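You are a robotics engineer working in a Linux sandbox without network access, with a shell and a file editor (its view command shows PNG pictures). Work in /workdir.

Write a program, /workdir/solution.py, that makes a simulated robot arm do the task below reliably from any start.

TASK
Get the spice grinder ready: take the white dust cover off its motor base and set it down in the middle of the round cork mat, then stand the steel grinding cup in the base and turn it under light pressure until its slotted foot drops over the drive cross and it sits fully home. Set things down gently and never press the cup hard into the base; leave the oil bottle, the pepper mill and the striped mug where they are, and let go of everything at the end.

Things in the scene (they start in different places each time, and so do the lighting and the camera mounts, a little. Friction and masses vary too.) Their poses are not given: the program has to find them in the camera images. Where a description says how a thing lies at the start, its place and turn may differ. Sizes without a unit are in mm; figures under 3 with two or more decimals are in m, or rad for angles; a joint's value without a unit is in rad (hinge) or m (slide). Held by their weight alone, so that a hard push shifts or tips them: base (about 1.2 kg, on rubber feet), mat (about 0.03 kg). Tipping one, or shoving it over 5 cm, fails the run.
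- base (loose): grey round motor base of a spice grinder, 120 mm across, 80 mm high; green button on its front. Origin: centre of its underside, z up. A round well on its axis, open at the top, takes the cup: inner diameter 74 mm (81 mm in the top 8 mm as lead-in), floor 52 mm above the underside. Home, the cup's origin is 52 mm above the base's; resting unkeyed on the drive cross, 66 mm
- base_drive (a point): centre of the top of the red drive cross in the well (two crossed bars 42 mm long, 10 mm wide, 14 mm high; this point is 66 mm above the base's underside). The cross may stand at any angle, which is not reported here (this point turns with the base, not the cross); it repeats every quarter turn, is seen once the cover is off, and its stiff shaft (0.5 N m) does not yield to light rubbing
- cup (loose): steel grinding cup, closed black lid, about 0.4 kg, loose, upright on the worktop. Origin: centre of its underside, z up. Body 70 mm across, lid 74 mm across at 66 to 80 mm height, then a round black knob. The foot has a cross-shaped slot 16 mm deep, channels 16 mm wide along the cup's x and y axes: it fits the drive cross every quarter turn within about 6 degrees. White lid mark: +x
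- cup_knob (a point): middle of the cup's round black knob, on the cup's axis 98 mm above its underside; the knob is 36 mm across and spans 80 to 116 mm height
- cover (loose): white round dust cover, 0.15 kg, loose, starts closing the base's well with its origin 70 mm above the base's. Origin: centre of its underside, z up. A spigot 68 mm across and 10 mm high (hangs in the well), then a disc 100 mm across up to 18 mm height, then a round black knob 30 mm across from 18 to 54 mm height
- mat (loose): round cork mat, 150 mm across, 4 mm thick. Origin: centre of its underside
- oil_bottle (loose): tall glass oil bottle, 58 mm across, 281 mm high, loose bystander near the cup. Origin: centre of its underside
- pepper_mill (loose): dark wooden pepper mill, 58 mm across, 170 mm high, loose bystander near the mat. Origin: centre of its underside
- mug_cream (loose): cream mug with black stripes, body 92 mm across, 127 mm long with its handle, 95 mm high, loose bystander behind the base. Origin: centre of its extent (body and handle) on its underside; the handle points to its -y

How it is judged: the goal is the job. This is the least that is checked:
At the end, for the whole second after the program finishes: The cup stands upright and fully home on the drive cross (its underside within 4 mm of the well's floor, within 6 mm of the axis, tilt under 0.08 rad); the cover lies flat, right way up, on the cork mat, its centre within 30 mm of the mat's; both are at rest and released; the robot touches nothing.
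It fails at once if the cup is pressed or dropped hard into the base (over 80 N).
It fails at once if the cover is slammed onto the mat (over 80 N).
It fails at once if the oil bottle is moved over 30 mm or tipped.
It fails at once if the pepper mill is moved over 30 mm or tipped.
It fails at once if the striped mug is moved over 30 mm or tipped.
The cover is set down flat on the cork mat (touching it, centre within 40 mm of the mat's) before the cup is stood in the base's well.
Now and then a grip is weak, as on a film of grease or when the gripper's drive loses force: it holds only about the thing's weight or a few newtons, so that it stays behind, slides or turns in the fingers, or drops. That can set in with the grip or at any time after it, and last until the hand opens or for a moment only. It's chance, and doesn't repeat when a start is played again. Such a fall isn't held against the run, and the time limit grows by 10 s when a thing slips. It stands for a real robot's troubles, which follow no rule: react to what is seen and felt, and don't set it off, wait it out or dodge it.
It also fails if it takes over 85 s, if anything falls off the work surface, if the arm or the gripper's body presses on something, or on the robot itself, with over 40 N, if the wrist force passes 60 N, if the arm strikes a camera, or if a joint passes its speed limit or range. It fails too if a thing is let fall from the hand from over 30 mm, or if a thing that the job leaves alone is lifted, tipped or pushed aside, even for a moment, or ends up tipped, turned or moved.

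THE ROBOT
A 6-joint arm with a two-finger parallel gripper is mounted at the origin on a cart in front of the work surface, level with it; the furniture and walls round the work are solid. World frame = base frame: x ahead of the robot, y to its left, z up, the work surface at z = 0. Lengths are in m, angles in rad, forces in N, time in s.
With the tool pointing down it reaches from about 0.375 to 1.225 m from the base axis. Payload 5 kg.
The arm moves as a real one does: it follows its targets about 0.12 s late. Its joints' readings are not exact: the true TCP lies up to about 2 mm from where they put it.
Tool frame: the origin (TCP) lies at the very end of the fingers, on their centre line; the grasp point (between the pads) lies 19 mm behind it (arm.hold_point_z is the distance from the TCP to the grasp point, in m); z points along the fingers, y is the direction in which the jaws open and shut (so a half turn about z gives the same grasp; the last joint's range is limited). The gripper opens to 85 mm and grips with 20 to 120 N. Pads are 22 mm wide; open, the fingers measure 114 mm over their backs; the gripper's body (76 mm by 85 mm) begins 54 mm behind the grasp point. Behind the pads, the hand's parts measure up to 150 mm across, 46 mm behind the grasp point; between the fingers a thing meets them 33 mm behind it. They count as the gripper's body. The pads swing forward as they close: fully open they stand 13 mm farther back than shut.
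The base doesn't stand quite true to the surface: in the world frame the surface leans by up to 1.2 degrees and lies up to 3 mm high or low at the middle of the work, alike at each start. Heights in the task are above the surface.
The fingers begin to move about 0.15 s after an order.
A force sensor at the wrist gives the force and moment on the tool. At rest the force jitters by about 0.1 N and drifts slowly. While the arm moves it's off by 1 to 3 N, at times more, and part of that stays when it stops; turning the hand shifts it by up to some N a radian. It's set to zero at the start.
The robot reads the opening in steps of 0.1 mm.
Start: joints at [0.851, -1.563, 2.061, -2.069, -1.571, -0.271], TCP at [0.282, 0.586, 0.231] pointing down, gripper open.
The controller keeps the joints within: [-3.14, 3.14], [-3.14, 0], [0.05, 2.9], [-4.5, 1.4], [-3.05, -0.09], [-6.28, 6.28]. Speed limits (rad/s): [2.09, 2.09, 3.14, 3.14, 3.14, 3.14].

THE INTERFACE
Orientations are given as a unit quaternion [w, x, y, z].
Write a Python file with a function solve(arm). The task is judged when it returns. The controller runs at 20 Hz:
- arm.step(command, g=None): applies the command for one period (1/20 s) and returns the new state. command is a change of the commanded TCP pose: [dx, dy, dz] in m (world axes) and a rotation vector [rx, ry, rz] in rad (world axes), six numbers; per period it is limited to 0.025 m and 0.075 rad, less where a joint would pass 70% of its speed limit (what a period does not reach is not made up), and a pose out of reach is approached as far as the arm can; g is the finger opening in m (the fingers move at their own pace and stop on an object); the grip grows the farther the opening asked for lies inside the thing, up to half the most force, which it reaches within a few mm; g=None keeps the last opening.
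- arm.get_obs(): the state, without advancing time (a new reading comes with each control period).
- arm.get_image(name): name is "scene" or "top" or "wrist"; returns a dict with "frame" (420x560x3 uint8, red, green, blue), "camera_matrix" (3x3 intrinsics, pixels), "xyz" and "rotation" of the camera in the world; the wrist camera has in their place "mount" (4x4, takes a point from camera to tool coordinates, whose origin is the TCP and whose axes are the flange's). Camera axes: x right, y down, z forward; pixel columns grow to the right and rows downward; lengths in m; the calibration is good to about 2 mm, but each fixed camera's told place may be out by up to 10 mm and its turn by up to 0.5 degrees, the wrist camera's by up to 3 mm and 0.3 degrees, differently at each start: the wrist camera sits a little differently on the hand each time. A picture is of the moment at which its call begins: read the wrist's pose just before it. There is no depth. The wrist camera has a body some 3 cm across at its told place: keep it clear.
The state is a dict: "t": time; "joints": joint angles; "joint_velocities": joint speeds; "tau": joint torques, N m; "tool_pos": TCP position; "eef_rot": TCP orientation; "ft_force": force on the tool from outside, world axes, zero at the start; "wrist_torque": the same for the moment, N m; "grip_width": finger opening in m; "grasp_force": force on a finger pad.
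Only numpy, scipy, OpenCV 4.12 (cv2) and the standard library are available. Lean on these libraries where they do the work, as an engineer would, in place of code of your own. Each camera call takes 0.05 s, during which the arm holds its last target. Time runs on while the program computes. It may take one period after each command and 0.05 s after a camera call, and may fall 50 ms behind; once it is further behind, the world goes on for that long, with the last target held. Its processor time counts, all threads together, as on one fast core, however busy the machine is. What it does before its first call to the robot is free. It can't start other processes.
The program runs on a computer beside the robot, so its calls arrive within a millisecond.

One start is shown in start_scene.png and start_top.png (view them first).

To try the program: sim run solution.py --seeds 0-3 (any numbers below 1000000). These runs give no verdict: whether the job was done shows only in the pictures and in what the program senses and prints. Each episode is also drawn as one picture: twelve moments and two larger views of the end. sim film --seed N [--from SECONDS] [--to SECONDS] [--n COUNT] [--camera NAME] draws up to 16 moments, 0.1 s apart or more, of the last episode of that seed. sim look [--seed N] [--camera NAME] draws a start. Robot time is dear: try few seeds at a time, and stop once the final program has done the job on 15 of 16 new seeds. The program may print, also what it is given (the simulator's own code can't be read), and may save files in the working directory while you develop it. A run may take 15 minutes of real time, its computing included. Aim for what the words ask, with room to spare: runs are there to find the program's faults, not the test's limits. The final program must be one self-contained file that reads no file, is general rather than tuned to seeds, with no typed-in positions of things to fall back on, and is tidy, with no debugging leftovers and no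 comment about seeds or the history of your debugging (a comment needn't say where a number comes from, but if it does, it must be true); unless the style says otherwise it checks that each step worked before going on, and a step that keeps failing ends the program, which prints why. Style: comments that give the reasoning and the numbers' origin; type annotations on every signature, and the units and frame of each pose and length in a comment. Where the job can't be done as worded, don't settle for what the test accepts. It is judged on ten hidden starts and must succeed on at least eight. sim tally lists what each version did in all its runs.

View /workdir/start_scene.png

View /workdir/start_top.png

```bash
cd /workdir; ls -la; sim --help; sim run --help; sim film --help; sim look --help; nproc; python3 -V
```

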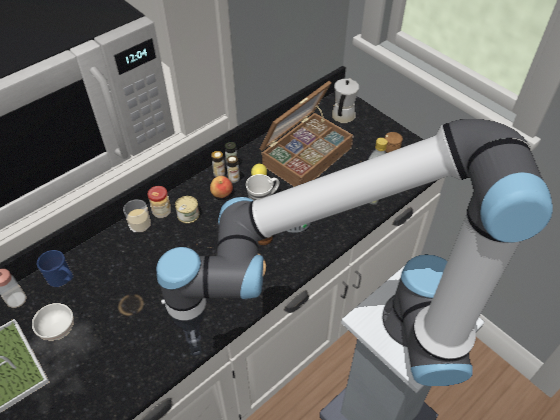

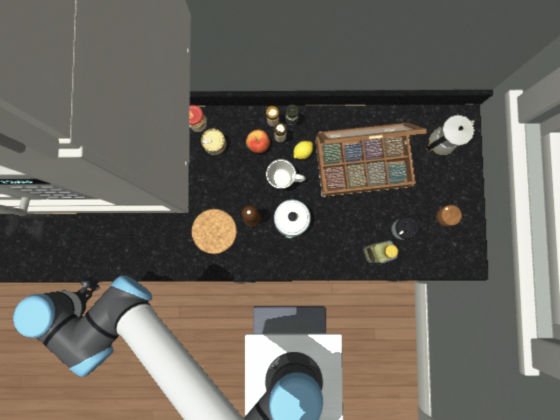

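```text
total 648
drwxr-xr-x  3 agent agent   4096 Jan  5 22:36 .
drwxr-xr-x 23 root  root    4096 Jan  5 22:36 ..
drwxr-xr-x  2 agent agent   4096 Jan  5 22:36 pics
-rw-r--r--  1 agent agent 354105 Jan  1  1970 start_scene.png
-rw-r--r--  1 agent agent 294515 Jan  1  1970 start_top.png
usage: sim [-h] {run,look,film,tally} ...

positional arguments:
  {run,look,film,tally}

options:
  -h, --help            show this help message and exit
usage: sim run [-h] [--seeds SEEDS] [--film] program

positional arguments:
  program

options:
  -h, --help     show this help message and exit
  --seeds SEEDS
  --film
usage: sim film [-h] [--seed SEED] [--from START] [--to STOP] [--n N]
                [--camera CAMERA]

options:
  -h, --help       show this help message and exit
  --seed SEED
  --from START
  --to STOP
  --n N
  --camera CAMERA
usage: sim look [-h] [--seed SEED] [--camera CAMERA]

options:
  -h, --help       show this help message and exit
  --seed SEED
  --camera CAMERA
4
Python 3.13.15
```

```bash
cd /workdir; for s in 0 1 2 3 4 5 6 7 8 9 10 11; do sim look --seed $s --camera top; done; sim look --seed 0 --camera wrist; ls pics; sim tally; python3 -c "import cv2,scipy;print(cv2.__version__,scipy.__version__)"
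```

```text
picture: /workdir/pics/look_1.png
picture: /workdir/pics/look_2.png
picture: /workdir/pics/look_3.png
picture: /workdir/pics/look_4.png
picture: /workdir/pics/look_5.png
picture: /workdir/pics/look_6.png
picture: /workdir/pics/look_7.png
picture: /workdir/pics/look_8.png
picture: /workdir/pics/look_9.png
picture: /workdir/pics/look_10.png
picture: /workdir/pics/look_11.png
picture: /workdir/pics/look_12.png
picture: /workdir/pics/look_13.png
look_1.png
look_10.png
look_11.png
look_12.png
look_13.png
look_2.png
look_3.png
look_4.png
look_5.png
look_6.png
look_7.png
look_8.png
look_9.png
no runs yet
4.12.0 1.16.1
```

```bash
cd /workdir; python3 -c "
import cv2,numpy as np
ims=[cv2.imread(f'pics/look_{i}.png') for i in range(1,13)]
print(ims[0].shape)
ims=[cv2.resize(i[80:310,140:520],None,fx=1.6,fy=1.6,interpolation=cv2.INTER_CUBIC) for i in ims]
cv2.imwrite('m.png',np.vstack([np.hstack(ims[i:i+3]) for i in range(0,12,3)]))"
```

View /workdir/m.png

View /workdir/pics/look_13.png

```text
(420, 560, 3)
```

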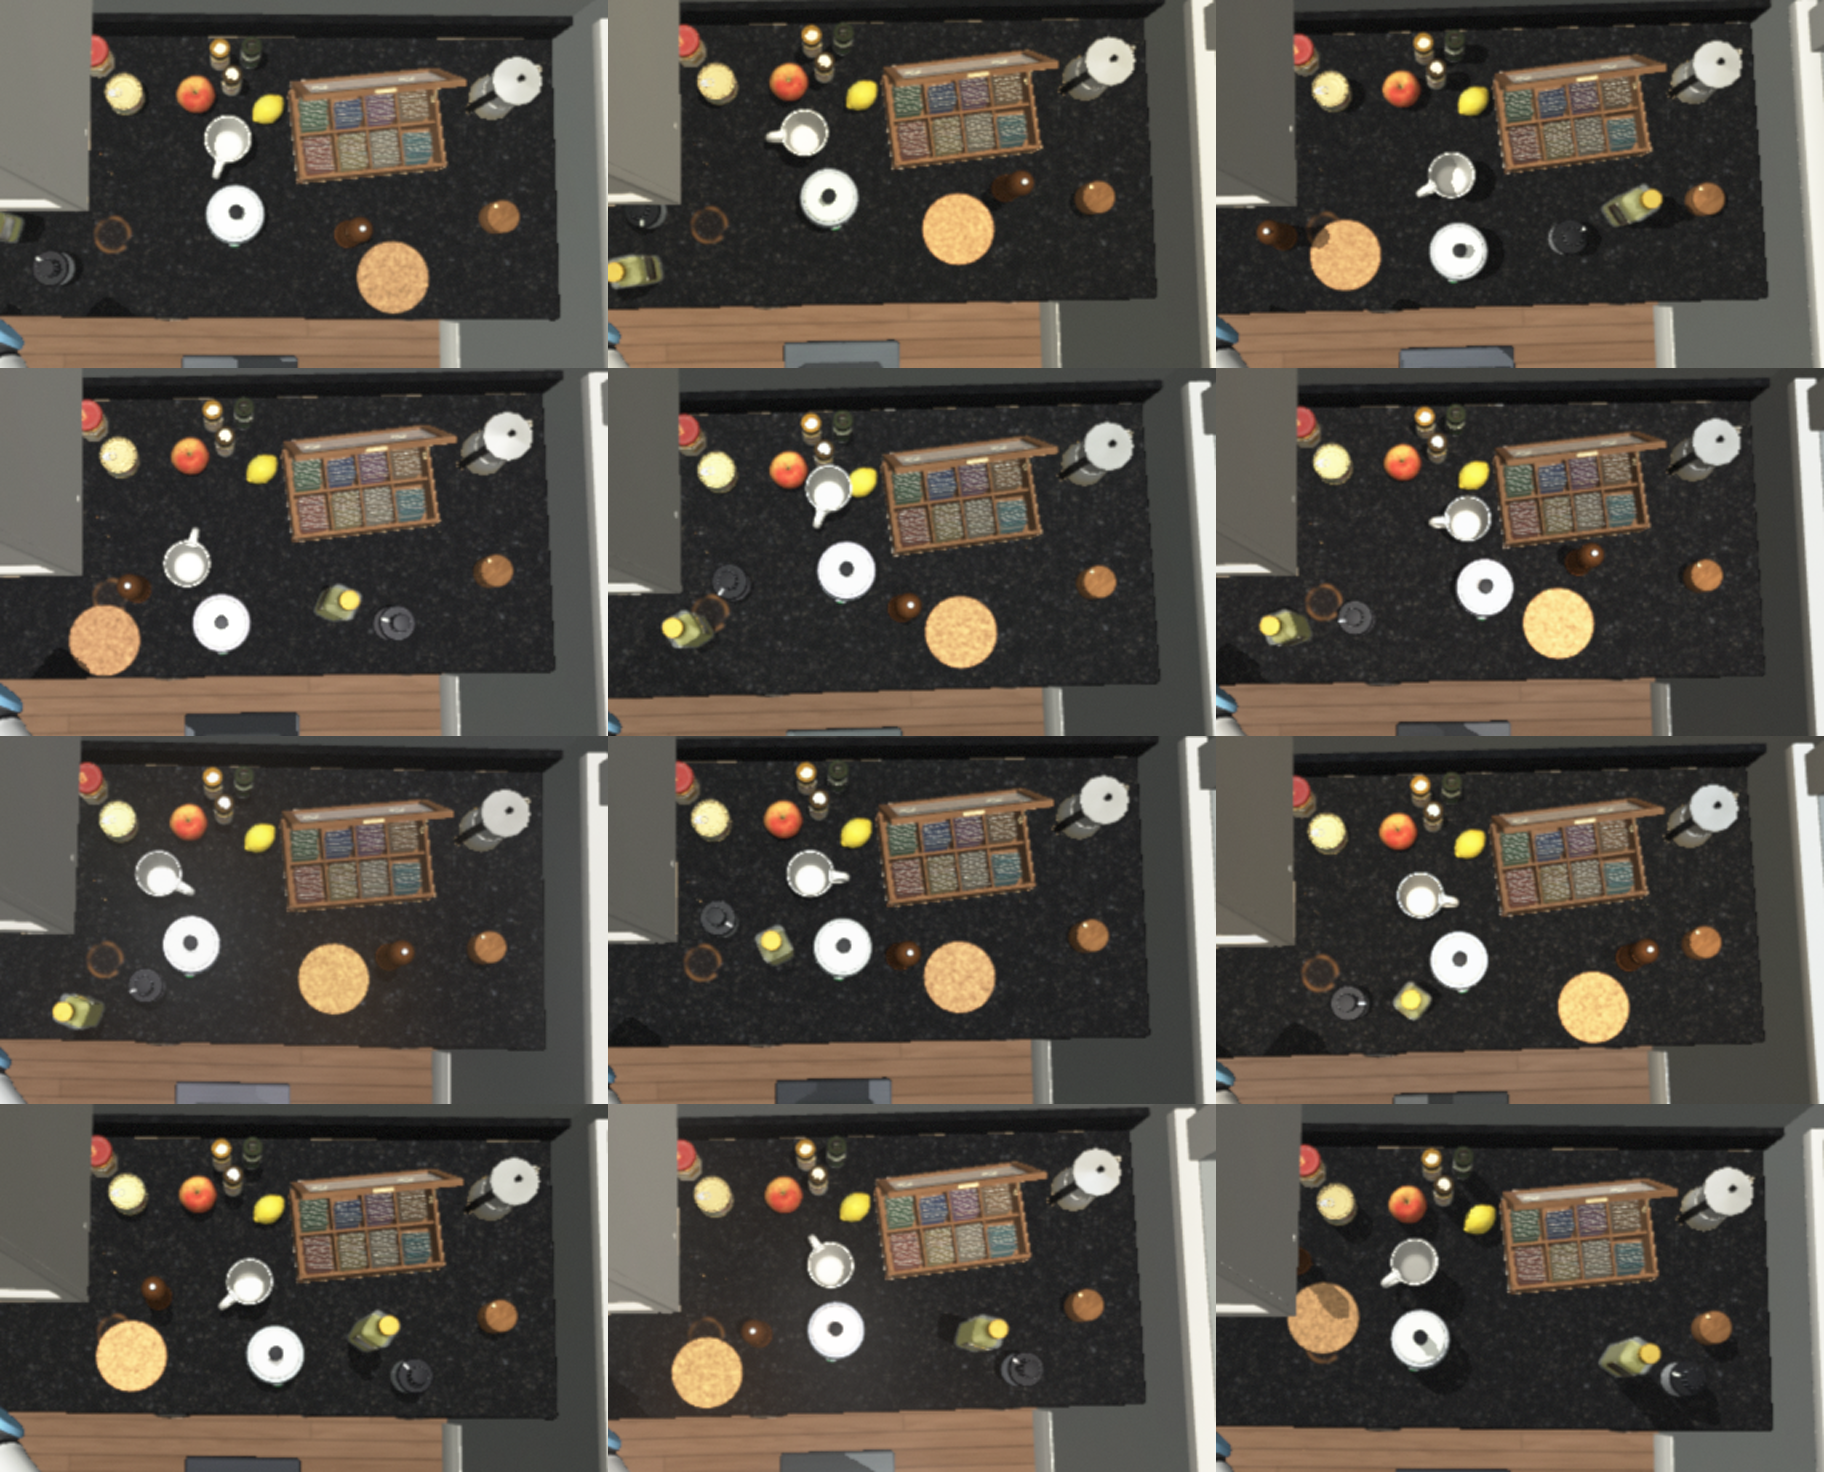

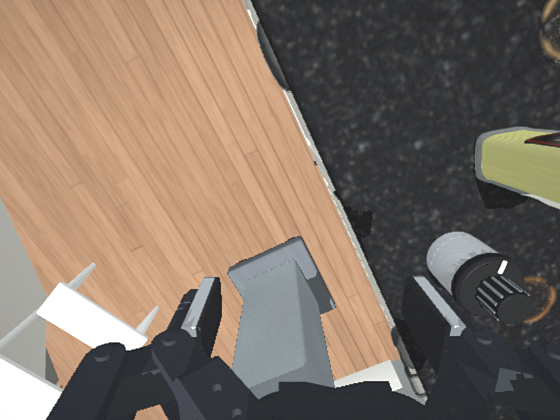

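```bash
cd /workdir; mkdir -p d; cat > p0.py <<'E'
import numpy as np, pickle, time
def solve(arm):
    np.set_printoptions(precision=4,suppress=True)
    o=arm.get_obs(); print(o, arm.hold_point_z, [a for a in dir(arm) if not a.startswith('_')])
    D={'o':o}
    for n in ('top','scene','wrist'):
        im=arm.get_image(n); D[n]=im
        print(n,{k:np.array(v) for k,v in im.items() if k!='frame'})
    pickle.dump(D,open('d/p0.pkl','wb'))
E
sim run p0.py --seeds 1; sim tally; for s in 0 1 2 7 11 12; do sim look --seed $s --camera scene; done
```

```text
seed 1: ran (1.45 s)
  peaks (forces smoothed over 0.04 s; joint_speed as a share of its limit): {'wrist_N': 0.03, 'joint_speed': 0.0}
  printed:
    {'t': 0.0, 'joints': array([ 0.851 , -1.5633,  2.0612, -2.0688, -1.5708, -0.271 ]), 'joint_velocities': array([-0.0004,  0.0003, -0.0015, -0.0002,  0.002 ,  0.0015]), 'tau': array([ -0.2128, -42.375 , -41.3958,  -4.1298,  -0.0118,   0.0103]), 'tool_pos': array([0.282 , 0.5856, 0.2313]), 'eef_rot': array([-0.    ,  0.8467,  0.532 ,  0.    ]), 'ft_force': array([0., 0., 0.]), 'wrist_torque': array([0.0073, 0.0049, 0.0027]), 'grasp_force': 0.0, 'grip_width': 0.085405} 0.0187 ['IKError', 'get_image', 'get_obs', 'hold_point_z', 'step']
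    top {'camera_matrix': array([[484.6255,   0.    , 278.8345],
           [  0.    , 484.6255, 211.2817],
           [  0.    ,   0.    ,   1.    ]]), 'xyz': array([0.4176, 0.0397, 1.6377]), 'rotation': array([ 0.0231, -0.6999,  0.7136, -0.02  ])}
    scene {'camera_matrix': array([[568.8736,   0.    , 284.9782],
           [  0.    , 568.8736, 210.5544],
           [  0.    ,   0.    ,   1.    ]]), 'xyz': array([-0.3374,  0.8596,  1.5249]), 'rotation': array([ 0.1412, -0.3805,  0.8603, -0.3086])}
    wrist {'camera_matrix': array([[316.0576,   0.    , 281.6431],
           [  0.    , 316.0576, 211.3754],
           [  0.    ,   0.    ,   1.    ]]), 'mount': array([[-0.0005, -0.9481, -0.318 ,  0.0809],
           [ 1.    , -0.0001, -0.0013, -0.0139],
           [ 0.0012, -0.318 ,  0.9481, -0.1426],
           [ 0.    ,  0.    ,  0.    ,  1.    ]])}
1 run
version 1, p0.py: 1 runs, on seeds 1; peak wrist force 0 N, highest fall 0 mm, largest shift of a thing to be left alone 0 mm
The program as it stands hasn't run.
picture: /workdir/pics/look_14.png
picture: /workdir/pics/look_15.png
picture: /workdir/pics/look_16.png
picture: /workdir/pics/look_17.png
picture: /workdir/pics/look_18.png
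picture: /workdir/pics/look_19.png
```

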